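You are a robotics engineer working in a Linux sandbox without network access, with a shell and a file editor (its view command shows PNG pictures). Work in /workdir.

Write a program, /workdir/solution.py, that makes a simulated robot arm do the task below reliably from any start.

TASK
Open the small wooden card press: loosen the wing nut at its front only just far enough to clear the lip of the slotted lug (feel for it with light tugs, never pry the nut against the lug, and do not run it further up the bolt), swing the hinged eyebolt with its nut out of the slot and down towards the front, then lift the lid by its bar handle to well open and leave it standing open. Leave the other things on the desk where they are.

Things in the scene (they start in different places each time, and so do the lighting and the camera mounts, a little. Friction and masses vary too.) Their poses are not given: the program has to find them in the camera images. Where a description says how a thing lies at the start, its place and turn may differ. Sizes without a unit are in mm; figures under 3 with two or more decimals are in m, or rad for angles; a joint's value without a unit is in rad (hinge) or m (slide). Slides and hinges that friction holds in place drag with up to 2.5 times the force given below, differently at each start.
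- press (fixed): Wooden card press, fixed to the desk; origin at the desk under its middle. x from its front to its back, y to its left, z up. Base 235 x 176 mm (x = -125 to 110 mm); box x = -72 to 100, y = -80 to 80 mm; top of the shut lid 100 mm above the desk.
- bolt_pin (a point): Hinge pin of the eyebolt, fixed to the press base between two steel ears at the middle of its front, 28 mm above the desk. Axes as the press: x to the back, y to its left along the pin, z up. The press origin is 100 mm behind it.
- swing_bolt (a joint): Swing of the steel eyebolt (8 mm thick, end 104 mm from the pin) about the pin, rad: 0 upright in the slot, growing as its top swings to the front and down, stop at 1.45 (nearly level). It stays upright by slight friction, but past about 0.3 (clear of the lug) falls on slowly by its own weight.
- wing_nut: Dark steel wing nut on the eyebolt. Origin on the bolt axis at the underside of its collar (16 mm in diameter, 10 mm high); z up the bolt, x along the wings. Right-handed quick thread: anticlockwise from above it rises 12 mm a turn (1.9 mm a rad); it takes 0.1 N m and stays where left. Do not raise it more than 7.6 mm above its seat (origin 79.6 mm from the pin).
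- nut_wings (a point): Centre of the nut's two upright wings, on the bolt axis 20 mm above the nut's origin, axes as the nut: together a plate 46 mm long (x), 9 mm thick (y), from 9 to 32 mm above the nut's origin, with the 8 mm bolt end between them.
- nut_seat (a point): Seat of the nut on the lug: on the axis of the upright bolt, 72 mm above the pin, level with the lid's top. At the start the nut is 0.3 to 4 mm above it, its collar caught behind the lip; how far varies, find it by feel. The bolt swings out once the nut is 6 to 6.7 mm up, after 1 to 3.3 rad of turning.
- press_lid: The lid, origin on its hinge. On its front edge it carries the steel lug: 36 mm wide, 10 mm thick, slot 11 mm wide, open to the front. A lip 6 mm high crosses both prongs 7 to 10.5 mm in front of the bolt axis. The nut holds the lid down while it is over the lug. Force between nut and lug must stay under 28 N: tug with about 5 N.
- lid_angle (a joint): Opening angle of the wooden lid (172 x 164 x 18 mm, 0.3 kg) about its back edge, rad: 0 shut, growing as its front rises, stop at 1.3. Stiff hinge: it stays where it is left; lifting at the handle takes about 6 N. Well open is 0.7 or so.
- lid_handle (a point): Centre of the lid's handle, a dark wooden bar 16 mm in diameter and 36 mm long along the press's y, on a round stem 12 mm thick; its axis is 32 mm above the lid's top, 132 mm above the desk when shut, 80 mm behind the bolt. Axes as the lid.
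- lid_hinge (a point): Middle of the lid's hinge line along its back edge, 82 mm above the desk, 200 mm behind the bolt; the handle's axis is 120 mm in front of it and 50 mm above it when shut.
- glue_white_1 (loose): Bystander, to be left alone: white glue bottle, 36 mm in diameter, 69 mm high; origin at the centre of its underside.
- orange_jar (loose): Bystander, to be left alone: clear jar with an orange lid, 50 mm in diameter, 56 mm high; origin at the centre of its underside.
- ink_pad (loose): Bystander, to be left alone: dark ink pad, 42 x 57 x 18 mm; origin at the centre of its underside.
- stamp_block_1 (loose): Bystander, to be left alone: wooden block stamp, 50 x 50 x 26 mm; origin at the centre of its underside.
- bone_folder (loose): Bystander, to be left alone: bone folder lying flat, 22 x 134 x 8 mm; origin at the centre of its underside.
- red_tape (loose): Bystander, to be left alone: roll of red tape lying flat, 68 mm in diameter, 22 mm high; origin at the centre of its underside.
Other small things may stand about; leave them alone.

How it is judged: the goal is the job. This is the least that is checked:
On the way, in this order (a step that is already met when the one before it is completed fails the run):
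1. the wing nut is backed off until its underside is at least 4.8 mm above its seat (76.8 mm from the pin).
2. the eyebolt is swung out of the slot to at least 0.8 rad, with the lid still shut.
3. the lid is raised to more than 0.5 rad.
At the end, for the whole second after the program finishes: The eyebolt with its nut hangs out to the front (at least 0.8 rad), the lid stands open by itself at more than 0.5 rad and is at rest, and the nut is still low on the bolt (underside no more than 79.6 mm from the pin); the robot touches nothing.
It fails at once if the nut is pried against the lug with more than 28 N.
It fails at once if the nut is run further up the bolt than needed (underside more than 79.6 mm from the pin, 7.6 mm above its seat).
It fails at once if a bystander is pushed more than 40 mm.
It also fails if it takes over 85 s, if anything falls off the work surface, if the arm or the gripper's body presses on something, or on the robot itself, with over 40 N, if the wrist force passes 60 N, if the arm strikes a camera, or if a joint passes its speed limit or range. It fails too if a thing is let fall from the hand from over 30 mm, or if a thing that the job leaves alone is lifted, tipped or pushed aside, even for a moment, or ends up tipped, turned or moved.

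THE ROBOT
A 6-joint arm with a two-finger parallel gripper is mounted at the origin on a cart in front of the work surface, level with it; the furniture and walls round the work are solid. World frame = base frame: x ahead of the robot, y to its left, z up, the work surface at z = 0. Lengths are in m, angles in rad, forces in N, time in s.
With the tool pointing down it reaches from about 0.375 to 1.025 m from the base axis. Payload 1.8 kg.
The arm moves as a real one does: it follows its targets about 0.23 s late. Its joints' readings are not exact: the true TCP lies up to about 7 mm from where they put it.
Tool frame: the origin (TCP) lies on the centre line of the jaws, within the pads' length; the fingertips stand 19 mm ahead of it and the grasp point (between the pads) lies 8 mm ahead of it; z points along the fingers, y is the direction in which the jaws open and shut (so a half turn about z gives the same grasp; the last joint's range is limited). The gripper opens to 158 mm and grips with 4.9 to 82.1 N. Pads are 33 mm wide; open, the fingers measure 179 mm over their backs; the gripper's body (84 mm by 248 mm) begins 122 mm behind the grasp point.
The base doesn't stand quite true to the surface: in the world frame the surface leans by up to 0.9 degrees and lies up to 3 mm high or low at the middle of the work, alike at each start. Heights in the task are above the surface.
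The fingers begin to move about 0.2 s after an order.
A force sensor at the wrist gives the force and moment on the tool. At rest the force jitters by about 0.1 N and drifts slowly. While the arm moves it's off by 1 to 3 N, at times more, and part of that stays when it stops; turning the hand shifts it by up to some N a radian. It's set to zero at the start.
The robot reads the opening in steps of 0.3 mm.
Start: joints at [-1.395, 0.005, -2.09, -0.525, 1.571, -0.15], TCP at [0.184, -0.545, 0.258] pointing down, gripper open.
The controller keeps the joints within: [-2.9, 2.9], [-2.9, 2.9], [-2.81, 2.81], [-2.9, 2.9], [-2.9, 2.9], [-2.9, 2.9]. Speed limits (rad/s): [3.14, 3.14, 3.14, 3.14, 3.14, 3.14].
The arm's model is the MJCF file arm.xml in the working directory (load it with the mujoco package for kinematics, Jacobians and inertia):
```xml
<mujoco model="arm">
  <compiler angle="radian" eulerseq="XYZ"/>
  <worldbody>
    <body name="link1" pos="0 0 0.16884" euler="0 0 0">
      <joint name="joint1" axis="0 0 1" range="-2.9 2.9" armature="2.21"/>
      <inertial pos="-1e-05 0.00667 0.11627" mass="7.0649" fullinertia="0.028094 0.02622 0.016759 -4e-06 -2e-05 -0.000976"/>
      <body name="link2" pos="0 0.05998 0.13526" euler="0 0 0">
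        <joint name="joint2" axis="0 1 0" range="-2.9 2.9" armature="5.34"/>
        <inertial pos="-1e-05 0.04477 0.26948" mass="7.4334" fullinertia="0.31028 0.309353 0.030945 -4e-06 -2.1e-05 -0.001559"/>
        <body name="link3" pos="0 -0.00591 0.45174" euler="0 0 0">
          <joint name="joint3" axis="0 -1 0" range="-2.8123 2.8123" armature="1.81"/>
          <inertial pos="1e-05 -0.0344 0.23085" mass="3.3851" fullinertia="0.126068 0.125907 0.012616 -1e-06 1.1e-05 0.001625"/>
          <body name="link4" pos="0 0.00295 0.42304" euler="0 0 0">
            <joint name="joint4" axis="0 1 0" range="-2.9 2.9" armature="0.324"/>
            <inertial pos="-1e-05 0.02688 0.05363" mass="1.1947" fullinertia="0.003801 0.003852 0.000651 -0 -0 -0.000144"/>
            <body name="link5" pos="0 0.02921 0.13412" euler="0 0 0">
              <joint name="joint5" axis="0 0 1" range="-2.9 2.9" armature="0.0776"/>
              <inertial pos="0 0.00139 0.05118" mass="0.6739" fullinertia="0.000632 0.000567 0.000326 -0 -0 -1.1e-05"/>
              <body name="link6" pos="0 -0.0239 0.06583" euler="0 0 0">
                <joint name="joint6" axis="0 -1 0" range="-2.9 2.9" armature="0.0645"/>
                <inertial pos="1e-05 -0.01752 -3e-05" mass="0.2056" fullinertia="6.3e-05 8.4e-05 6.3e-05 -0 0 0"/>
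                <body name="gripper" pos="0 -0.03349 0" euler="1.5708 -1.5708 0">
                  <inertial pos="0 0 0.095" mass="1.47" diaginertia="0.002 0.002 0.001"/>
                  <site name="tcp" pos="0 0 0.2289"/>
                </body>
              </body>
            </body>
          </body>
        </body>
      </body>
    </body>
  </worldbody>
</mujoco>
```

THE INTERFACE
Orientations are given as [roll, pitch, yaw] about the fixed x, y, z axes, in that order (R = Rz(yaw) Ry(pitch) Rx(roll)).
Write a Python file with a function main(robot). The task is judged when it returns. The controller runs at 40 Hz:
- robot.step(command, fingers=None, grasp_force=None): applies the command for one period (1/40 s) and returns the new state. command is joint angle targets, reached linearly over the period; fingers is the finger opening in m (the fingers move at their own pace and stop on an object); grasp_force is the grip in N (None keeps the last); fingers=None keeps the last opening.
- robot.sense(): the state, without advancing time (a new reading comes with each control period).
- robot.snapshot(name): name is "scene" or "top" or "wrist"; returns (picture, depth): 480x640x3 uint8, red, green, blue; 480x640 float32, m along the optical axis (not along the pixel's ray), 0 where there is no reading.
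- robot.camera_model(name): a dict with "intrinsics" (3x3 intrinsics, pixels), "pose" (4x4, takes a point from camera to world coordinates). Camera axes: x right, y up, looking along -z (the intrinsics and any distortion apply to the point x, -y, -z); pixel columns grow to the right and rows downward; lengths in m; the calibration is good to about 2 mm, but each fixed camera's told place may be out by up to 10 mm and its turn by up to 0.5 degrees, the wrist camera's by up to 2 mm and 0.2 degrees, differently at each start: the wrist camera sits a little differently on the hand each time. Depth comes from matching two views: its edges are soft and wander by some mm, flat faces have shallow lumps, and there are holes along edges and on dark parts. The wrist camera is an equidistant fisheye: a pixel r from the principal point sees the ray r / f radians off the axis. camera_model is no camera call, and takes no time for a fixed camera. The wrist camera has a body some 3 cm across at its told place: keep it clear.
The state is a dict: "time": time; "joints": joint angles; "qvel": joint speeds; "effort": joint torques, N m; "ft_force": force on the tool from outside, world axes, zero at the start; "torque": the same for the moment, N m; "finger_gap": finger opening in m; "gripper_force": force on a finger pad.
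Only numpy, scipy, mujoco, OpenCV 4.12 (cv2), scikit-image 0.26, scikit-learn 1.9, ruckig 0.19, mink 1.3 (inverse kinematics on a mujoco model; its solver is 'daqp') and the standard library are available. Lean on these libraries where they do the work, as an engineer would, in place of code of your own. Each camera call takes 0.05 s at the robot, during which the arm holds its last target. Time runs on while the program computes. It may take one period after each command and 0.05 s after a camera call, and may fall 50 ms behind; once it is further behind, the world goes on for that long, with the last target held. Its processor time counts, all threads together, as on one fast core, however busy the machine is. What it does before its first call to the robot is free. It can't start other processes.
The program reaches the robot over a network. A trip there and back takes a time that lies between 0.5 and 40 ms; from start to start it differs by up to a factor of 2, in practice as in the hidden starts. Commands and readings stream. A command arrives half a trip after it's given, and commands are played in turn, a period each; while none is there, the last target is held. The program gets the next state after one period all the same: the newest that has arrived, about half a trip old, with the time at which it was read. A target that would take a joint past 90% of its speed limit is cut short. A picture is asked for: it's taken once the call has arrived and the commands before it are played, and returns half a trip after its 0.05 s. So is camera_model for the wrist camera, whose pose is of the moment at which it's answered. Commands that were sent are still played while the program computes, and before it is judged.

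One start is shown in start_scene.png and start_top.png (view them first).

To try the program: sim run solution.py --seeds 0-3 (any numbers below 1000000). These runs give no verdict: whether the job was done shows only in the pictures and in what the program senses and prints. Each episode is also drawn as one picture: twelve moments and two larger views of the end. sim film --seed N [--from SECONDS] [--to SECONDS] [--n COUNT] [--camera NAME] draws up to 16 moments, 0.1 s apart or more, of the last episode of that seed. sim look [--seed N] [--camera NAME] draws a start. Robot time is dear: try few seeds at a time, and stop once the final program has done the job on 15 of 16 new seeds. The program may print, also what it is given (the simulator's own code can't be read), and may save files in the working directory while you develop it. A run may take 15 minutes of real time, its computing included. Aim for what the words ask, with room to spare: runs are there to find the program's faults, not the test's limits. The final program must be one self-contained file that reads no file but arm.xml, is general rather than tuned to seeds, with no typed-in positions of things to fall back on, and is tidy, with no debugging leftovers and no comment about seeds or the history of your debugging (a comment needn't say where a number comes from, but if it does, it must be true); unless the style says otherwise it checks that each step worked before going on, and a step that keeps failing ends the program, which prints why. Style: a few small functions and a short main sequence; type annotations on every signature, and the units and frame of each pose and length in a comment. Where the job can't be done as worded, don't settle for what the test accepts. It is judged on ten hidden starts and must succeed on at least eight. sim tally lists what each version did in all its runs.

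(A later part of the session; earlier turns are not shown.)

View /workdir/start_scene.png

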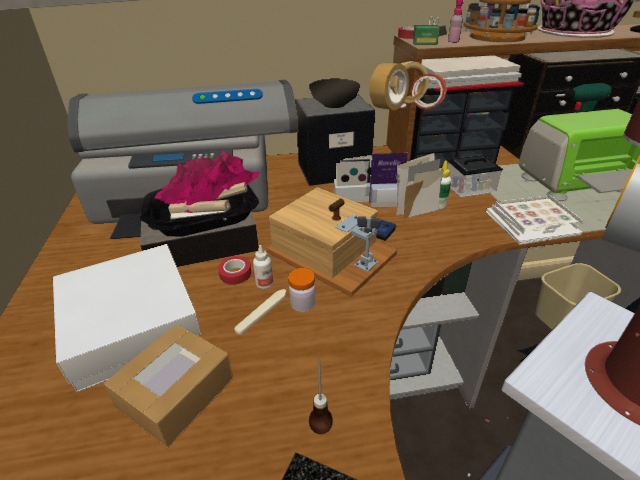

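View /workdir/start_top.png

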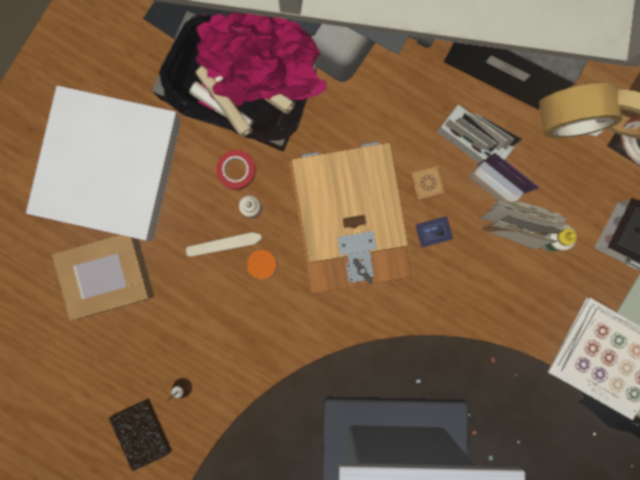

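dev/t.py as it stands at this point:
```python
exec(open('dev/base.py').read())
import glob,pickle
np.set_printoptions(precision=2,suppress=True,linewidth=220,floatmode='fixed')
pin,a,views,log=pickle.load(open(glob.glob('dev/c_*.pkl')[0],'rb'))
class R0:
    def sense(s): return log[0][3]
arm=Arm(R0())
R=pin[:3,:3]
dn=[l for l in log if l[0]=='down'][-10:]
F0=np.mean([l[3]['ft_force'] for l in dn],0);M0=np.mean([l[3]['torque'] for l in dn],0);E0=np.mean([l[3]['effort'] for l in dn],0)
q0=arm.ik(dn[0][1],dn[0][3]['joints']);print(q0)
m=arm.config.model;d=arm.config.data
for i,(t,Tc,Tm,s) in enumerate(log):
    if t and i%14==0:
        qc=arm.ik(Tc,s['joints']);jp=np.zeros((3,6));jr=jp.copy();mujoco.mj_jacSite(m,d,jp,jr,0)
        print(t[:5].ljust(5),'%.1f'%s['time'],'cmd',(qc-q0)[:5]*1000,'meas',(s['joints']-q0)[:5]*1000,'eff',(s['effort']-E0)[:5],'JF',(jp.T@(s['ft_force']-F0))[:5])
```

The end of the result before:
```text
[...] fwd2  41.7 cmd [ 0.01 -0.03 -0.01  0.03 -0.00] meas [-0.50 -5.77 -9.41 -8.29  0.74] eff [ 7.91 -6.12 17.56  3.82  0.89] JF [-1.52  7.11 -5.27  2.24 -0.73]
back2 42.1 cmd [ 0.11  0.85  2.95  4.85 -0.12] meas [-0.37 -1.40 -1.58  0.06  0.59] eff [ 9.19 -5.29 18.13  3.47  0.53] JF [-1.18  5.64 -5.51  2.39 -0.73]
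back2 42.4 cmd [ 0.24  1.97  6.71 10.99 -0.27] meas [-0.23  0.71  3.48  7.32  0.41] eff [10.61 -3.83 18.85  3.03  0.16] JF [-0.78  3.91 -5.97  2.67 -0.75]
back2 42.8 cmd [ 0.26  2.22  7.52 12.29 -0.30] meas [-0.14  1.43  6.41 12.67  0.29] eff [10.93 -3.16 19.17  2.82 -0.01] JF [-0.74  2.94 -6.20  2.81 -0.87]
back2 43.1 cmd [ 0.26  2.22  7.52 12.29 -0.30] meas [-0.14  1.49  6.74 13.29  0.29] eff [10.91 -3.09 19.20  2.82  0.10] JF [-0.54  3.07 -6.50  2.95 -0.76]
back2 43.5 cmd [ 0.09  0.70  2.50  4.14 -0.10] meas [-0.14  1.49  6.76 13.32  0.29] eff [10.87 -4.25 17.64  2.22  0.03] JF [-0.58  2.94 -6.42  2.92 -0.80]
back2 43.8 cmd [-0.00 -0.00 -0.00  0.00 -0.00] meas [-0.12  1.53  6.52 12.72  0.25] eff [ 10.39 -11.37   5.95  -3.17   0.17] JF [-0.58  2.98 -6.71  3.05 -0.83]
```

```bash
cd /workdir; cat > solution.py <<'E'
"""Open the card press: back off the wing nut by feel, swing the eyebolt out, lift the lid.

Units are m, rad, N and s. A pose is a 4x4 matrix, in the world frame unless said otherwise.
The press's place is held as `seat`: the pose of the nut's seat (on the upright bolt's axis,
level with the lid's top), x to the back of the press, y to its left, z up.
"""
from __future__ import annotations

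from collections import deque
from typing import Any, Callable, NamedTuple

import cv2
import mink
import mujoco
import numpy as np
from ruckig import InputParameter, Ruckig, Trajectory
from scipy.spatial.transform import Rotation

Array = np.ndarray

# Robot
DT = 1 / 40                                   # s, control period
DOWN = np.diag([1.0, -1.0, -1.0, 1.0])        # turns a z-up frame into a tool frame pointing down
READY = np.array([0.0, 0.0, -2.2, -0.6, np.pi / 2, 0.0])  # rad, selects the elbow-up solution
GRASP_POINT = 0.008                           # m ahead of the TCP
SENSOR = -0.2289                              # m along the tool's z: moments are about the flange
WRIST_RANGE = 2.8                             # rad, the part of joint 6's range that is used
FORCE_LIMIT = 35.0                            # N, stops any guarded move

# Press, in m in the seat frame
PIN_DEPTH = 0.072                             # bolt pin below the seat
BOLT_END = 0.032                              # bolt end above the seat
HANDLE = (0.080, 0.032)                       # x, z of the handle's axis, lid shut
HINGE = (0.200, -0.018)                       # x, z of the lid's hinge
NUT_GRASP = 0.029                             # grasp point above the seat: fingertips clear the collar
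THREAD = 0.012 / (2 * np.pi)                  # m of rise per rad of turn

# Feeling for the lip. The nut is free from 6.7 mm up and must stay below 7.6 mm.
FIRST_TURN = 0.9                              # rad, too little to clear the lip from any start
LONG_TURN = 0.40                              # rad, after a tug that ends at the lip's face (nut < 6.3 mm)
SHORT_TURN = 0.22                             # rad, after a tug that ends on top of the lip (nut < 6.7 mm)
MOST_TURN = 3.7                               # rad, the search gives up here
TUG_MOMENT = 0.30                             # N m about the pin; with overshoot about 5 N at the wings
AT_LIP_FACE = 0.038                           # rad of swing, less than this and the lip's face stops the nut
PAST_LIP = 0.15                               # rad of swing, past the tightest place over the lip
LET_GO = 0.65                                 # rad of swing; the bolt sinks on from here by itself
LID_OPEN = 0.76                               # rad


class Failure(Exception):
    """A step did not work; the message says why."""


class View(NamedTuple):
    points: Array   # n x 3, m, world frame
    grey: Array     # n, brightness of each point
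    eye: Array      # m, world frame, place of the camera


def pose(x: float = 0.0, y: float = 0.0, z: float = 0.0, pitch: float = 0.0, yaw: float = 0.0) -> Array:
    """A shift (m) and a turn Rz(yaw) Ry(pitch) (rad), both in the parent frame."""
    matrix = np.eye(4)
    matrix[:3, :3] = Rotation.from_euler("yz", [pitch, yaw]).as_matrix()
    matrix[:3, 3] = x, y, z
    return matrix


def tool(grasp: Array) -> Array:
    """TCP pose that puts the grasp point at `grasp`, fingers along its -z, jaws along its y."""
    return grasp @ pose(z=GRASP_POINT) @ DOWN


def to_local(frame: Array, points: Array) -> Array:
    """World points (m) expressed in `frame`."""
    return (points - frame[:3, 3]) @ frame[:3, :3]


class Arm:
    """Kinematics, motion and wrist force sensing."""

    def __init__(self, robot: Any) -> None:
        self.robot = robot
        self.config = mink.Configuration(mujoco.MjModel.from_xml_path("arm.xml"))
        self.task = mink.FrameTask("tcp", "site", position_cost=1.0, orientation_cost=0.3)
        self.state = robot.sense()
        self.target = np.array(self.state["joints"])    # rad, last command
        self.readings = deque([np.zeros(6)], maxlen=8)  # N and N m, world axes
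        self.bias = np.zeros(6)

    def tcp(self) -> Array:
        """TCP pose by the joints' readings."""
        self.config.update(self.state["joints"])
        return self.config.get_transform_frame_to_world("tcp", "site").as_matrix()

    def solve(self, tcp: Array, near: Array) -> Array:
        """Joint angles (rad) close to `near` that reach the pose `tcp`."""
        self.config.update(near)
        self.task.set_target(mink.SE3.from_matrix(tcp))
        for _ in range(50):
            if np.abs(self.task.compute_error(self.config)).max() < 1e-5:
                return self.config.q.copy()
            self.config.integrate_inplace(mink.solve_ik(self.config, [self.task], 1.0, "daqp", damping=1e-6), 1.0)
        raise Failure("a pose is out of the arm's reach")

    def step(self, joints: Array, **hand: float) -> None:
        self.target = joints
        self.state = self.robot.step(joints, **hand)
        self.readings.append(np.r_[self.state["ft_force"], self.state["torque"]])

    def hold(self, seconds: float, **hand: float) -> None:
        for _ in range(round(seconds / DT)):
            self.step(self.target, **hand)

    def move(self, tcp: Array, wrist: float | None = None, **hand: float) -> None:
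        """Move through free space to the pose `tcp`; `wrist` is roughly where joint 6 ends (rad)."""
        self.move_joints(self.solve(tcp, np.r_[READY[:5], self.target[5] if wrist is None else wrist]), **hand)

    def move_joints(self, goal: Array, **hand: float) -> None:
        request, path = InputParameter(6), Trajectory(6)
        request.current_position, request.target_position = list(self.target), list(goal)
        request.max_velocity = [1.2] * 5 + [2.4]
        request.max_acceleration = [2.0] * 5 + [6.0]
        request.max_jerk = [10.0] * 5 + [40.0]
        Ruckig(6).calculate(request, path)
        for t in np.arange(DT, path.duration + DT, DT):
            self.step(np.array(path.at_time(min(t, path.duration))[0]), **hand)

    def follow(self, path: Callable[[float], Array], start: float, end: float, seconds: float,
               limit: float = FORCE_LIMIT) -> None:
        """Ease through the TCP poses path(start) to path(end); stop at a force of `limit` N."""
        for s in np.linspace(0, np.pi, round(seconds / DT) + 1)[1:]:
            self.step(self.solve(path(start + (end - start) * (1 - np.cos(s)) / 2), self.target))
            if np.linalg.norm(self.wrench()[:3]) > limit:
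                raise Failure(f"the hand met more than {limit:.0f} N on its way")

    def tare(self) -> None:
        """Zero the wrist sensor on its last readings; the hand must have been free and still."""
        self.bias = np.mean(self.readings, axis=0)

    def wrench(self) -> Array:
        """Smoothed force (N) and moment (N m, about the flange) on the tool, world axes."""
        return np.mean(list(self.readings)[-3:], axis=0) - self.bias

    def grip(self, width: float, force: float, what: str) -> None:
        """Shut the fingers with `force` N and check that they hold something `width` m thick."""
        for _ in range(round(1.5 / DT)):
            self.step(self.target, fingers=0.0, grasp_force=force)
            if self.state["gripper_force"] > 0.8 * force and abs(self.state["finger_gap"] - width) < 0.003:
                return self.hold(0.1)
        raise Failure(f"no grip on the {what}: the fingers stand {self.state['finger_gap'] * 1000:.1f} mm apart")


# Seeing

def look(arm: Arm, camera: str = "wrist") -> View:
    """Let the arm settle and take a point cloud."""
    arm.hold(0.5 if camera == "wrist" else 0.0)
    picture, depth = arm.robot.snapshot(camera)
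    model = arm.robot.camera_model(camera)
    intrinsics, place = model["intrinsics"], model["pose"]
    row, col = np.nonzero(depth)
    ray = (np.c_[col, row] - intrinsics[:2, 2]) / np.diag(intrinsics)[:2]
    if camera == "wrist":
        off_axis = np.linalg.norm(ray, axis=1, keepdims=True) + 1e-9
        ray *= np.tan(off_axis) / off_axis
    points = np.c_[ray[:, 0], -ray[:, 1], -np.ones(len(ray))] * depth[row, col, None]
    return View(points @ place[:3, :3].T + place[:3, 3], picture[row, col].mean(axis=1), place[:3, 3])


def press_relief(x: Array, y: Array) -> Array:
    """Height (m) of the shut press above the desk at x, y (m, from the press's origin)."""
    height = np.zeros(x.shape, np.float32)
    base, lid = (-0.125, 0.110, 0.088, 0.012), (-0.072, 0.100, 0.082, 0.100)
    lug, handle = (-0.114, -0.072, 0.018, 0.100), (-0.028, -0.012, 0.018, 0.138)
    for front, back, half_width, top in (base, lid, lug, handle):
        height[(x > front) & (x < back) & (abs(y) < half_width)] = top
    return height


def find_press(arm: Arm) -> Array:
    """Rough seat pose, from matching the press's relief to the top camera's height map."""
    points = look(arm, "top").points
    cell, count, half, corner = 0.004, 250, 38, np.array([0.1, -0.5])  # the map covers 1 m x 1 m ahead
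    index = np.round((points[:, :2] - corner) / cell).astype(int)
    inside = ((index >= 0) & (index < count)).all(axis=1)
    flat = index[inside] @ [count, 1]
    heights = np.bincount(flat, points[inside, 2].clip(0, 0.15), count**2) / np.bincount(flat, None, count**2).clip(1)
    heights = heights.reshape(count, count).astype(np.float32)
    u, v = np.mgrid[-half:half + 1, -half:half + 1] * cell
    matches = []
    for yaw in np.radians(np.arange(-90, 91, 3)):
        x, y = u * np.cos(yaw) + v * np.sin(yaw), v * np.cos(yaw) - u * np.sin(yaw)
        mask = ((x > -0.135) & (x < 0.115) & (abs(y) < 0.1)).astype(np.float32)
        cost = cv2.matchTemplate(heights, press_relief(x, y), cv2.TM_SQDIFF, mask=mask) / mask.sum()
        best = np.array(np.unravel_index(cost.argmin(), cost.shape))
        matches.append((np.sqrt(cost.min()), *(corner + (best + half) * cell), yaw))
    misfit, x, y, yaw = min(matches)
    if misfit > 0.03:
        raise Failure("the top camera does not show the press")
    return pose(x, y, yaw=yaw) @ pose(x=-0.1, z=0.1)


def find_bar(points: Array, x: float, length: float) -> tuple[Array, float]:
    """Centre (m) and heading (rad) of the wings or the handle: a bar `length` m long near (x, 0).

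    Points and results are in the seat frame.
    """
    near = (np.hypot(points[:, 0] - x, points[:, 1]) < 0.048) & (points[:, 2] > 0.024) & (points[:, 2] < 0.045)
    cell, corner = 0.0007, np.array([x, 0.0]) - 0.056
    grid = np.zeros((160, 160), np.uint8)
    grid[tuple(np.round((points[near, :2] - corner) / cell).astype(int).T)] = 1
    grid = cv2.morphologyEx(grid, cv2.MORPH_CLOSE, np.ones((3, 3)))
    grid = cv2.morphologyEx(grid, cv2.MORPH_OPEN, cv2.getStructuringElement(cv2.MORPH_ELLIPSE, (5, 5)))
    outline = np.argwhere(grid) * cell + corner
    if len(outline) > 200:
        axis = np.linalg.eigh(np.cov(outline.T))[1][:, 1]
        if abs(np.ptp(outline @ axis) - length) < 0.008:
            return outline.mean(axis=0), np.arctan2(axis[1], axis[0])
    raise Failure("the wrist camera does not show the wing nut and the handle whole")


def find_bolt_end(view: View, seat: Array) -> tuple[Array, float]:
    """Place (m) of the bright bolt end between the dark wings, and their heading (rad), seat frame."""
    points, eye = to_local(seat, view.points), to_local(seat, view.eye)
    centre, heading = find_bar(points, 0.0, 0.046)
    radius = np.where(abs(points[:, 2] - 0.034) < 0.008, np.linalg.norm(points[:, :2] - centre, axis=1), np.inf)
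    dark, bright = np.median(view.grey[radius < 0.022]), np.percentile(view.grey[radius < 0.006], 90)
    if bright < 1.25 * dark:
        return centre, heading
    rays = points[(radius < 0.007) & (view.grey > (dark + bright) / 2)] - eye
    return (eye + rays * (BOLT_END - eye[2]) / rays[:, 2:]).mean(axis=0)[:2], heading


def survey(arm: Arm, rough: Array) -> tuple[Array, float]:
    """Seat pose and the wings' heading in it (rad), from the lid's plane, the nut and the handle."""
    arm.move(tool(rough @ pose(z=0.15)), wrist=0.0, fingers=0.12)
    arm.move(tool(rough @ pose(z=0.095)))
    view = look(arm)
    points = to_local(rough, view.points)
    lid = points[(abs(points - [0.14, 0, 0]) < [0.035, 0.06, 0.02]).all(axis=1)]
    if len(lid) < 1000:
        raise Failure("the wrist camera does not show the lid")
    slope_x, slope_y, height = np.linalg.lstsq(np.c_[lid[:, :2], np.ones(len(lid))], lid[:, 2], rcond=None)[0]
    level = rough @ pose(z=height)
    level[:3, :3] = level[:3, :3] @ Rotation.from_rotvec([slope_y, -slope_x, 0]).as_matrix()
    points = to_local(level, view.points)
    (nut, heading), (handle, _) = find_bar(points, 0.0, 0.046), find_bar(points, HANDLE[0], 0.036)
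    yaw = np.arctan2(*(handle - nut)[::-1])
    return level @ pose(*nut, yaw=yaw), heading - yaw


def centre_on_nut(arm: Arm, seat: Array, heading: float) -> tuple[Array, float]:
    """Refine the seat and the heading from two opposite sides, which cancels the camera's offset.

    Leaves the hand above the wings, with joint 6 wound back as far as their heading allows.
    """
    level_wrist = arm.solve(tool(seat @ pose(z=0.07)), READY)[5]  # joint 6 at heading 0; it falls as the heading grows
    wrist = WRIST_RANGE - (WRIST_RANGE - level_wrist + heading) % np.pi
    sightings = []
    for angle in (np.clip(wrist - np.copysign(np.pi, wrist), -WRIST_RANGE, WRIST_RANGE), wrist):
        arm.move(tool(seat @ pose(z=0.066, yaw=level_wrist - angle)), wrist=angle)
        sightings.append(find_bolt_end(look(arm), seat))
    places, headings = map(np.array, zip(*sightings))
    if np.linalg.norm(places[0] - places[1]) > 0.01:
        raise Failure("the two views of the nut disagree")
    heading = level_wrist - wrist
    return seat @ pose(*places.mean(axis=0)), heading + np.mean((headings - heading + np.pi / 2) % np.pi - np.pi / 2)


def seen_angle(view: View, axis: Array, low: Array, high: Array) -> float:
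    """Median elevation (rad) above the -x of the frame `axis` of the points seen about its y axis.

    `low` and `high` bound their distance from that axis (m), their |y| (m) and their elevation.
    """
    x, y, z = to_local(axis, view.points).T
    polar = np.c_[np.hypot(x, z), abs(y), np.arctan2(z, -x)]
    chosen = polar[((polar >= low) & (polar <= high)).all(axis=1), 2]
    if len(chosen) < 40:
        raise Failure("the wrist camera does not show the part that was moved")
    return float(np.median(chosen))


# Handling

def on_nut(seat: Array, heading: float, height: float, swing: float = 0.0) -> Array:
    """TCP pose on wings at `heading` (rad), grasp point `height` m above the seat, bolt at `swing` (rad).

    The hand leans with the bolt until it is past the lip. The elbow cannot fold much further,
    so from there the wings pivot between the pads, which slide up to stay off the collar.
    """
    extra = max(0.0, swing - PAST_LIP)
    on_bolt = seat @ pose(z=-PIN_DEPTH, pitch=-swing) @ pose(z=PIN_DEPTH + height + 0.006 * extra)
    pivot = pose(pitch=extra * np.sin(heading) ** 2) @ pose(pitch=extra * np.cos(heading), yaw=heading)
    return tool(on_bolt @ pivot)


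def tug(arm: Arm, seat: Array, heading: float, height: float) -> float:
    """Draw the gripped nut lightly to the front; return how far the bolt swung (rad).

    The measure of the tug is its moment about the bolt's pin, as only that loads the lug.
    A stopped tug is taken back at once; a free one ends past the lip.
    """
    pin = seat @ pose(z=-PIN_DEPTH)
    start, order, swing, give = to_local(pin, arm.tcp()[:3, 3]), 0.0, 0.0, 0.0
    while swing < PAST_LIP:
        hand, wrench = arm.tcp(), arm.wrench()
        lever = hand[:3, 3] + SENSOR * hand[:3, 2] - pin[:3, 3]
        moment = (wrench[3:] + np.cross(lever, wrench[:3])) @ pin[:3, 1]
        swing = np.arcsin((start[0] - to_local(pin, hand[:3, 3])[0]) / start[2])
        if moment > TUG_MOMENT:
            arm.follow(lambda s: on_nut(seat, heading, height + give, s), order, 0.0, 0.3 + 4 * order)
            return swing
        if order > swing + 0.06 or np.linalg.norm(wrench[:3]) > FORCE_LIMIT:
            raise Failure("the hand is stuck in a tug")
        order += (0.022 if swing < AT_LIP_FACE else 0.04) * DT
        give += 0.00008 * (wrench[:3] @ pin[:3, 2]) * DT  # yield along the bolt, 0.08 mm/s per N
        arm.step(arm.solve(on_nut(seat, heading, height + give, order), arm.target))
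    return swing


def loosen_nut(arm: Arm, seat: Array, heading: float) -> tuple[float, float, float]:
    """Turn and tug by turns until the nut passes the lip; return the grip's heading, height and swing."""
    arm.hold(0.3, fingers=0.025)
    arm.tare()
    arm.follow(lambda z: on_nut(seat, heading, z), 0.066, NUT_GRASP, 1.2, limit=10.0)
    arm.hold(0.5)
    arm.grip(0.009, 15.0, "wing nut")
    turned, turn = 0.0, FIRST_TURN
    while turned + turn <= MOST_TURN:
        arm.follow(lambda t: on_nut(seat, heading + t, NUT_GRASP + THREAD * t), turned, turned + turn, 0.3 + turn)
        turned += turn
        arm.hold(0.25)
        if arm.target[5] - LONG_TURN < -WRIST_RANGE:
            arm.hold(0.6, fingers=0.06)
            heading -= np.pi
            arm.move_joints(arm.target + [0, 0, 0, 0, 0, np.pi])
            arm.hold(0.4)
        arm.hold(0.75, fingers=0.014)
        arm.tare()
        arm.grip(0.009, 15.0, "wing nut")
        height = NUT_GRASP + THREAD * turned
        swing = tug(arm, seat, heading + turned, height)
        print(f"{arm.state['time']:5.1f} s: nut turned {turned:.2f} rad, the bolt gives {swing:.3f} rad")
        if swing >= PAST_LIP:
            return heading + turned, height, swing
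        turn = LONG_TURN if swing < AT_LIP_FACE else SHORT_TURN
    raise Failure(f"the nut is still caught after {turned:.1f} rad")


def swing_bolt_out(arm: Arm, seat: Array, heading: float, height: float, swing: float) -> None:
    """Lead the bolt out and down in a light grip, let it sink to its stop, and check that it has."""
    arm.hold(0.25, grasp_force=6.0)
    arm.follow(lambda s: on_nut(seat, heading, height, s), swing + 0.01, LET_GO, 2.2, limit=20.0)
    arm.hold(0.2)
    arm.hold(0.6, fingers=0.07)
    arm.follow(lambda z: pose(z=z) @ on_nut(seat, heading, height, LET_GO), 0.0, 0.06, 0.8)
    arm.move(tool(seat @ pose(z=0.10)), wrist=0.0, fingers=0.12)
    for _ in range(4):
        swing = np.pi / 2 - seen_angle(look(arm), seat @ pose(z=-PIN_DEPTH), [0.088, 0, -0.05], [0.115, 0.025, 1.9])
        if swing > 1.0:
            return print(f"{arm.state['time']:5.1f} s: the bolt hangs at {swing:.2f} rad")
    raise Failure(f"the bolt stays at {swing:.2f} rad")


def on_handle(seat: Array, angle: float, above: float = 0.0) -> Array:
    """TCP pose `above` m over the handle's ends, the lid open by `angle` (rad); the hand stays upright."""
    handle = seat @ pose(x=HINGE[0], z=HINGE[1], pitch=angle) @ pose(x=HANDLE[0] - HINGE[0], z=HANDLE[1] - HINGE[1])
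    return tool(handle @ pose(pitch=-angle) @ pose(z=above))


def open_lid(arm: Arm, seat: Array) -> None:
    """Pinch the handle by its ends, so that it pivots in the pads, lift, let go, and check the lid."""
    angle = 0.0
    for _ in range(2):
        arm.move(on_handle(seat, angle, 0.045), fingers=0.06)
        arm.hold(0.4)
        arm.tare()
        arm.follow(lambda z: on_handle(seat, angle, z), 0.045, 0.0, 1.0, limit=12.0)
        arm.hold(0.4)
        arm.grip(0.036, 35.0, "handle")
        arm.follow(lambda a: on_handle(seat, a), angle, LID_OPEN, 3.5)
        arm.hold(0.4)
        arm.hold(0.7, fingers=0.09)
        arm.follow(lambda z: on_handle(seat, LID_OPEN, z), 0.0, 0.06, 1.0)
        angle = seen_angle(look(arm), seat @ pose(x=HINGE[0], z=HINGE[1]), [0.07, 0.025, 0.05], [0.11, 0.07, 1.6])
        angle -= np.arcsin(-HINGE[1] / 0.09)  # the lid's top lies above its hinge
        if angle > LID_OPEN - 0.15:
            return print(f"{arm.state['time']:5.1f} s: the lid stands open at {angle:.2f} rad")
    raise Failure(f"the lid stays at {angle:.2f} rad")


def main(robot: Any) -> None:
    arm = Arm(robot)
    try:
        seat, heading = centre_on_nut(arm, *survey(arm, find_press(arm)))
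        swing_bolt_out(arm, seat, *loosen_nut(arm, seat, heading))
        open_lid(arm, seat)
    except Failure as reason:
        print(f"Stopped: {reason}")
        arm.hold(0.5, fingers=arm.state["finger_gap"] + 0.015)
E
cat > dev/tail.py <<'E'

import pickle,sys
_main=main;_con=centre_on_nut;LOG=[];INFO={};_look=look;VIEWS=[]
def centre_on_nut(arm,s,h):
    r=_con(arm,s,h);INFO['seat'],INFO['h']=r;print('seat',r[0][:3,3].round(4),'heading',r[1]%np.pi,'q6',arm.target[5]);return r
_step=Arm.step
def step(self,j,**k):
    _step(self,j,**k);f=sys._getframe(1);n=[]
    while f and len(n)<3: n.append(f.f_code.co_name);f=f.f_back
    LOG.append(('/'.join(n[:2][::-1]),j.copy(),self.state,self.bias.copy()))
Arm.step=step
def look(arm,camera='wrist'):
    v=_look(arm,camera)
    if camera=='wrist':VIEWS.append(View(v.points.astype('f4'),v.grey.astype('f4'),v.eye))
    return v
def main(robot):
    try:_main(robot)
    finally:
        s=INFO.get('seat',np.eye(4))
        pickle.dump((INFO,LOG,[tuple(v) for v in VIEWS]),open('dev/r_%d_%d.pkl'%(s[0,3]*1000,s[1,3]*1000),'wb'))
E
cat > dev/an.py <<'E'
import sys,pickle;sys.path.insert(0,'.')
from solution import *
np.set_printoptions(precision=2,suppress=True,linewidth=220,floatmode='fixed')
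INFO,LOG,V=pickle.load(open(sys.argv[1],'rb'))
class R0:
    def sense(s): return LOG[0][2]
arm=Arm(R0());pin=INFO['seat']@pose(z=-PIN_DEPTH)
rows=[]
for tag,q,s,b in LOG:
    arm.state={'joints':q};Tc=arm.tcp();arm.state=s;T=arm.tcp();w=np.r_[s['ft_force'],s['torque']]-b
    m=(w[3:]+np.cross(T[:3,3]+SENSOR*T[:3,2]-pin[:3,3],w[:3]))@pin[:3,1]
    rows.append([s['time'],*to_local(pin,Tc[:3,3])*1000,*to_local(pin,T[:3,3])*1000,*(w[:3]@pin[:3,:3]),m,w[5],s['finger_gap']*1000,q[5]-s['joints'][5],s['joints'][2]])
A=np.array(rows);A=A[A[:,0]>8]
W=1800;ims=[];t0,t1=(float(sys.argv[2]),float(sys.argv[3])) if len(sys.argv)>2 else (A[0,0],A[-1,0])
def plot(cols,lo,hi,name,grid):
    H=220;im=np.full((H,W,3),255,np.uint8)
    Y=lambda y:((hi-np.clip(y,lo,hi))/(hi-lo)*(H-1))
    for g in np.arange(np.ceil(lo/grid)*grid,hi,grid): cv2.line(im,(0,int(Y(g))),(W,int(Y(g))),(225,)*3);cv2.putText(im,'%.1f'%g,(0,int(Y(g))),0,.35,(0,0,0))
    for t in np.arange(np.ceil(t0),t1,2): x=int((t-t0)/(t1-t0)*W);cv2.line(im,(x,0),(x,H),(225,)*3);cv2.putText(im,'%d'%t,(x,H-3),0,.35,(0,0,0))
    for c,col in zip(cols,[(0,0,255),(0,160,0),(255,0,0),(0,0,0)]): cv2.polylines(im,[np.c_[(A[:,0]-t0)/(t1-t0)*W,Y(c)].astype(np.int32)],False,col)
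    cv2.putText(im,name,(60,14),0,.5,(0,0,0));ims.append(im)
plot([-A[:,1],A[:,5],A[:,6]-A[:,3],-A[:,4]],-3,18,'fwd cmd(r) meas(k), y(g), z err(b)',2)
plot([A[:,7],A[:,8],A[:,9]],-25,25,'F',5)
plot([np.convolve(A[:,10],np.ones(3)/3,'same'),A[:,11]],-1,1,'pin moment, Mz',.2)
plot([A[:,12],A[:,13]*100,-A[:,14]*10],-5,40,'gap, j6 err*100, -q3*10',5)
cv2.imwrite('dev/a.png',np.vstack(ims));print('min q3',A[:,14].min())
E
cat solution.py dev/tail.py > dev/d.py; sim run dev/d.py --seeds 1; ls dev/r_*; python3 dev/an.py dev/r_*.pkl
```

View /workdir/dev/a.png

```text
seed 1: ran (71.93 s, 0.61 s of it while the program computed)
  peaks (forces smoothed over 0.04 s; joint_speed as a share of its limit): {'wrist_N': 25.73, 'joint_speed': 0.76}
  printed:
    seat [0.4367 0.143  0.1051] heading 1.0797740374358695 q6 2.017405954536984
     15.5 s: nut turned 0.90 rad, the bolt gives 0.023 rad
     19.1 s: nut turned 1.30 rad, the bolt gives 0.026 rad
     23.3 s: nut turned 1.70 rad, the bolt gives 0.021 rad
     28.7 s: nut turned 2.10 rad, the bolt gives 0.078 rad
     35.4 s: nut turned 2.32 rad, the bolt gives 0.114 rad
     41.9 s: nut turned 2.54 rad, the bolt gives 0.112 rad
     48.9 s: nut turned 2.76 rad, the bolt gives 0.128 rad
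     55.5 s: nut turned 2.98 rad, the bolt gives 0.151 rad
     61.0 s: the bolt hangs at 1.39 rad
     70.4 s: the lid stands open at 0.71 rad
seed 1 drawn, picture: /workdir/pics/film_10_1.png
1 run
dev/r_436_143.pkl
min q3 -2.7447788639772717
```

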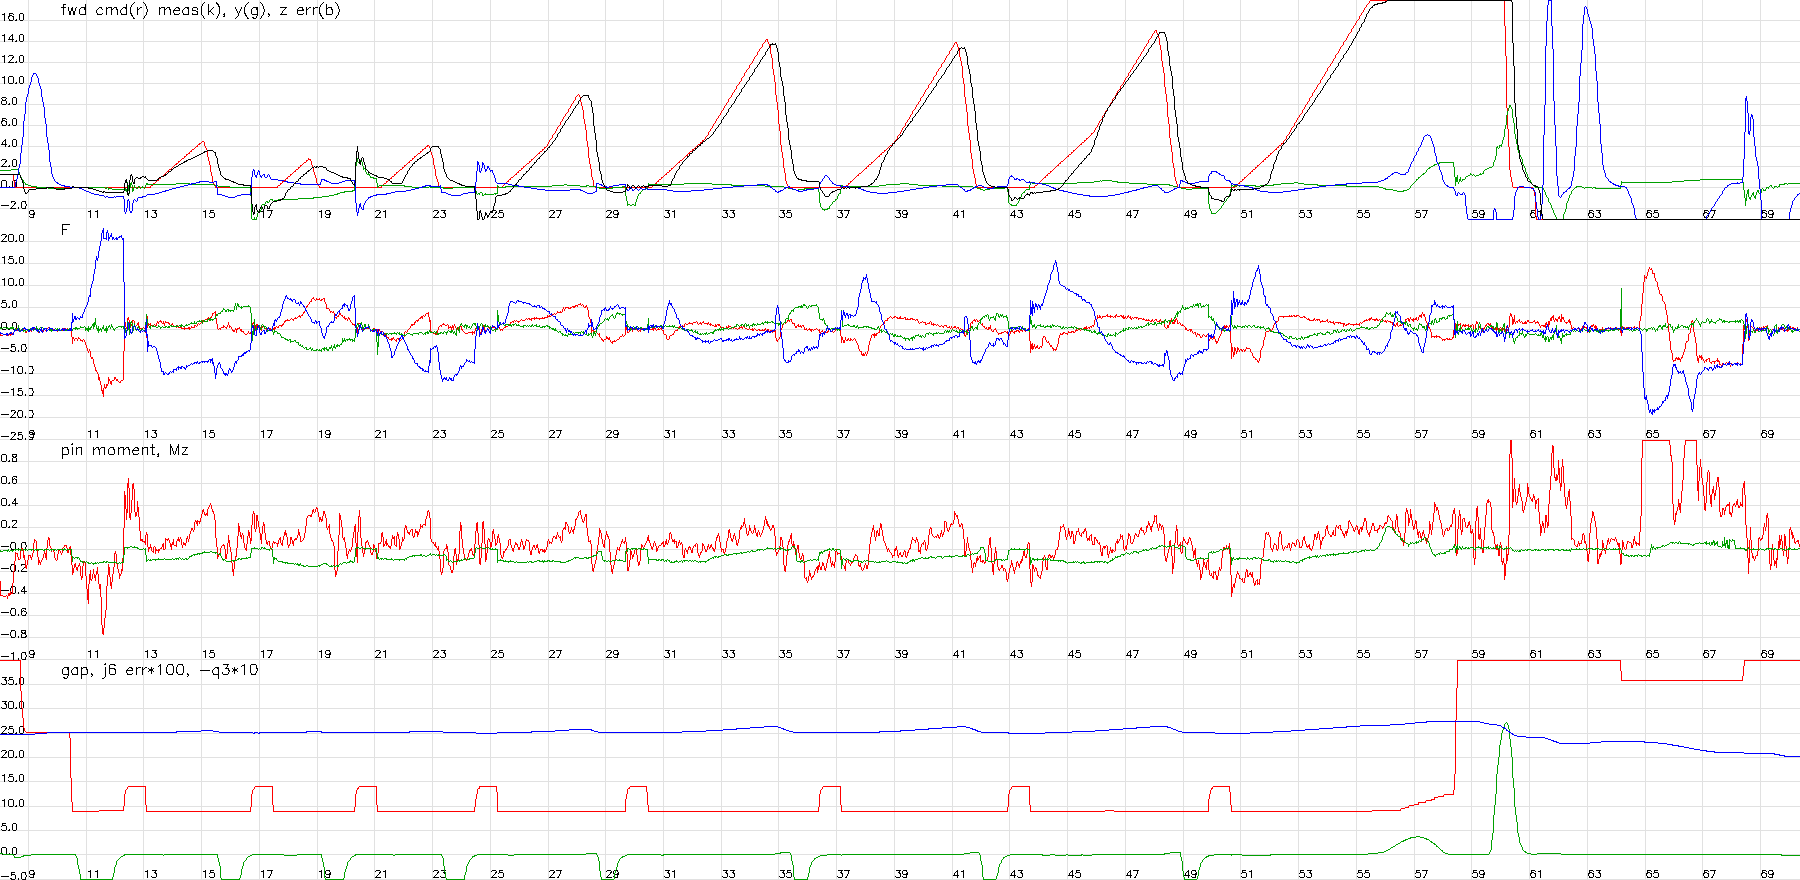

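View /workdir/pics/film_10_1.png

```bash
cd /workdir; sim tally; cat > dev/t.py <<'E'
exec(open('dev/an.py').read().split('W=1800')[0])
for t0,t1 in((25.2,28.3),(31,34.6),(37.5,41),(44,48),(51,55.4)):
    B=A[(A[:,0]>t0)&(A[:,0]<t1)];print()
    for i in range(0,len(B)-15,16): b=B[i:i+16];print('%.1f'%b[0,0],'x %.1f'%-b[:,4].mean(),'F',b[:,7:10].mean(0),'m %.2f sd %.2f'%(b[:,10].mean(),b[:,10].std()))
E
python3 dev/t.py dev/r_436_143.pkl
```

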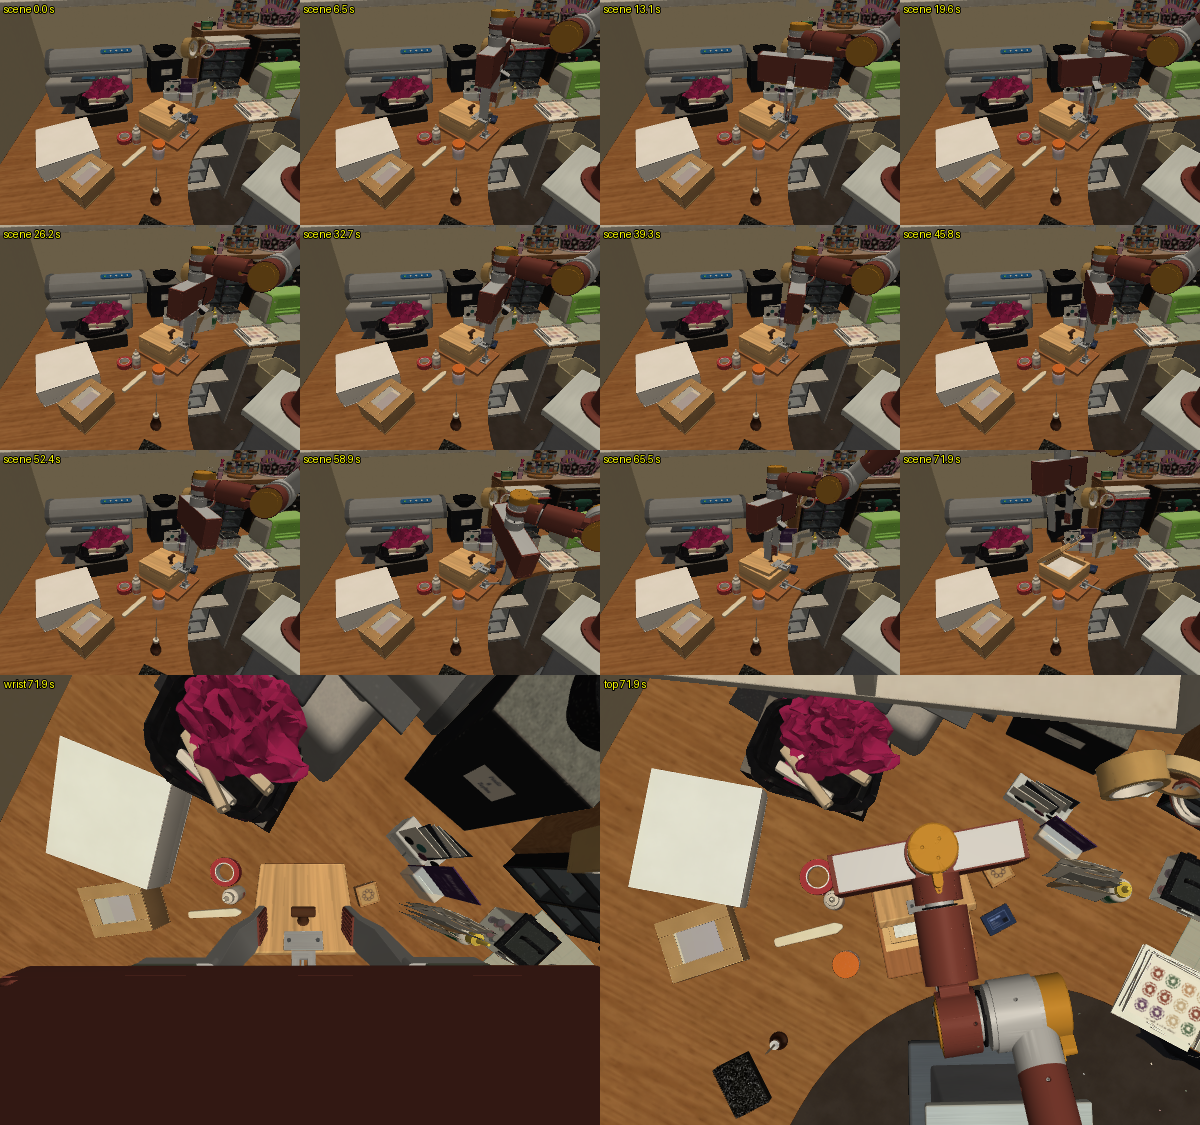

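```text
version 1, dev/grab.py: 4 runs, on seeds 0-3; peak wrist force 2 N, highest fall 0 mm, largest shift of a thing to be left alone 0 mm
version 2, dev/p1.py: 3 runs, on seeds 0-2; peak wrist force 3 N, highest fall 0 mm, largest shift of a thing to be left alone 0 mm
version 3, dev/p2.py: 2 runs, on seeds 1-2; peak wrist force 22 N, highest fall 0 mm, largest shift of a thing to be left alone 0 mm
version 4, dev/d.py: 1 runs, on seeds 1; peak wrist force 26 N, highest fall 0 mm, largest shift of a thing to be left alone 0 mm
The program as it stands hasn't run.

25.2 x -0.7 F [0.25 1.28 1.49] m 0.01 sd 0.08
25.6 x 0.1 F [1.62 1.04 6.06] m 0.04 sd 0.05
26.0 x 1.3 F [2.21 0.79 6.09] m 0.05 sd 0.05
26.4 x 2.6 F [2.50 0.78 5.28] m 0.00 sd 0.05
26.8 x 3.8 F [2.96 0.53 4.06] m 0.04 sd 0.06
27.2 x 5.4 F [ 4.02 -0.67  1.60] m 0.13 sd 0.07
27.6 x 7.1 F [ 5.05 -1.02 -0.67] m 0.20 sd 0.06

31.0 x 0.4 F [-1.44  0.75  4.47] m 0.08 sd 0.06
31.4 x 2.1 F [0.57 0.14 1.36] m 0.03 sd 0.07
31.8 x 3.4 F [ 1.46 -0.36 -1.41] m 0.01 sd 0.04
32.2 x 4.4 F [ 1.39 -0.96 -2.59] m -0.00 sd 0.06
32.6 x 5.5 F [ 0.93 -0.30 -2.46] m 0.05 sd 0.08
33.0 x 7.2 F [ 0.49  0.18 -2.42] m 0.06 sd 0.08
33.4 x 8.9 F [ 0.36  0.85 -2.21] m 0.14 sd 0.08
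33.8 x 10.6 F [ 0.17  0.94 -1.83] m 0.18 sd 0.06
34.2 x 12.3 F [-0.14  1.33 -1.01] m 0.19 sd 0.08

37.5 x 0.0 F [-3.50  0.57  5.62] m -0.12 sd 0.06
37.9 x 0.2 F [-3.77  0.45  9.43] m -0.02 sd 0.17
38.3 x 1.7 F [ 0.17 -0.13  3.74] m 0.13 sd 0.08
38.7 x 3.9 F [ 2.65 -1.15 -2.21] m -0.02 sd 0.05
39.1 x 5.3 F [ 2.54 -1.87 -4.15] m -0.05 sd 0.05
39.5 x 6.8 F [ 2.13 -1.74 -4.41] m 0.05 sd 0.07
39.9 x 8.4 F [ 1.49 -1.26 -4.28] m 0.08 sd 0.08
40.3 x 10.1 F [ 0.95 -0.89 -3.55] m 0.12 sd 0.04

44.0 x -0.4 F [-2.98  0.69  7.67] m -0.14 sd 0.09
44.4 x -0.2 F [-3.34  0.74 12.95] m 0.02 sd 0.11
44.8 x 0.9 F [-0.74  0.45  9.21] m 0.16 sd 0.07
45.2 x 2.2 F [-0.06  0.21  7.58] m 0.14 sd 0.06
45.6 x 3.6 F [ 0.86 -0.38  5.18] m 0.10 sd 0.07
46.0 x 6.4 F [ 2.92 -1.13 -1.04] m 0.02 sd 0.07
46.4 x 8.4 F [ 2.98 -1.14 -4.47] m 0.01 sd 0.06
46.8 x 10.0 F [ 2.88 -0.03 -6.59] m 0.08 sd 0.09
47.2 x 11.6 F [ 2.53  0.41 -7.52] m 0.12 sd 0.06
47.6 x 13.2 F [ 2.12  1.09 -7.59] m 0.20 sd 0.06

51.0 x -0.2 F [-4.72  0.68  6.89] m -0.24 sd 0.05
51.4 x -0.0 F [-5.83  0.58 11.74] m -0.23 sd 0.11
51.8 x 1.1 F [-0.23 -0.18  4.57] m 0.08 sd 0.07
52.2 x 3.8 F [ 2.62 -1.05 -1.19] m 0.04 sd 0.07
52.6 x 5.3 F [ 3.08 -1.95 -3.49] m 0.05 sd 0.04
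53.0 x 6.9 F [ 2.61 -1.86 -4.03] m 0.05 sd 0.05
53.4 x 8.6 F [ 2.13 -1.08 -3.98] m 0.07 sd 0.08
53.8 x 10.2 F [ 1.85 -0.91 -3.49] m 0.15 sd 0.05
54.2 x 11.9 F [ 1.43 -0.34 -2.45] m 0.17 sd 0.07
54.6 x 13.7 F [ 1.12 -0.14 -1.68] m 0.19 sd 0.06
55.0 x 15.7 F [ 1.61  0.34 -2.87] m 0.21 sd 0.06
```

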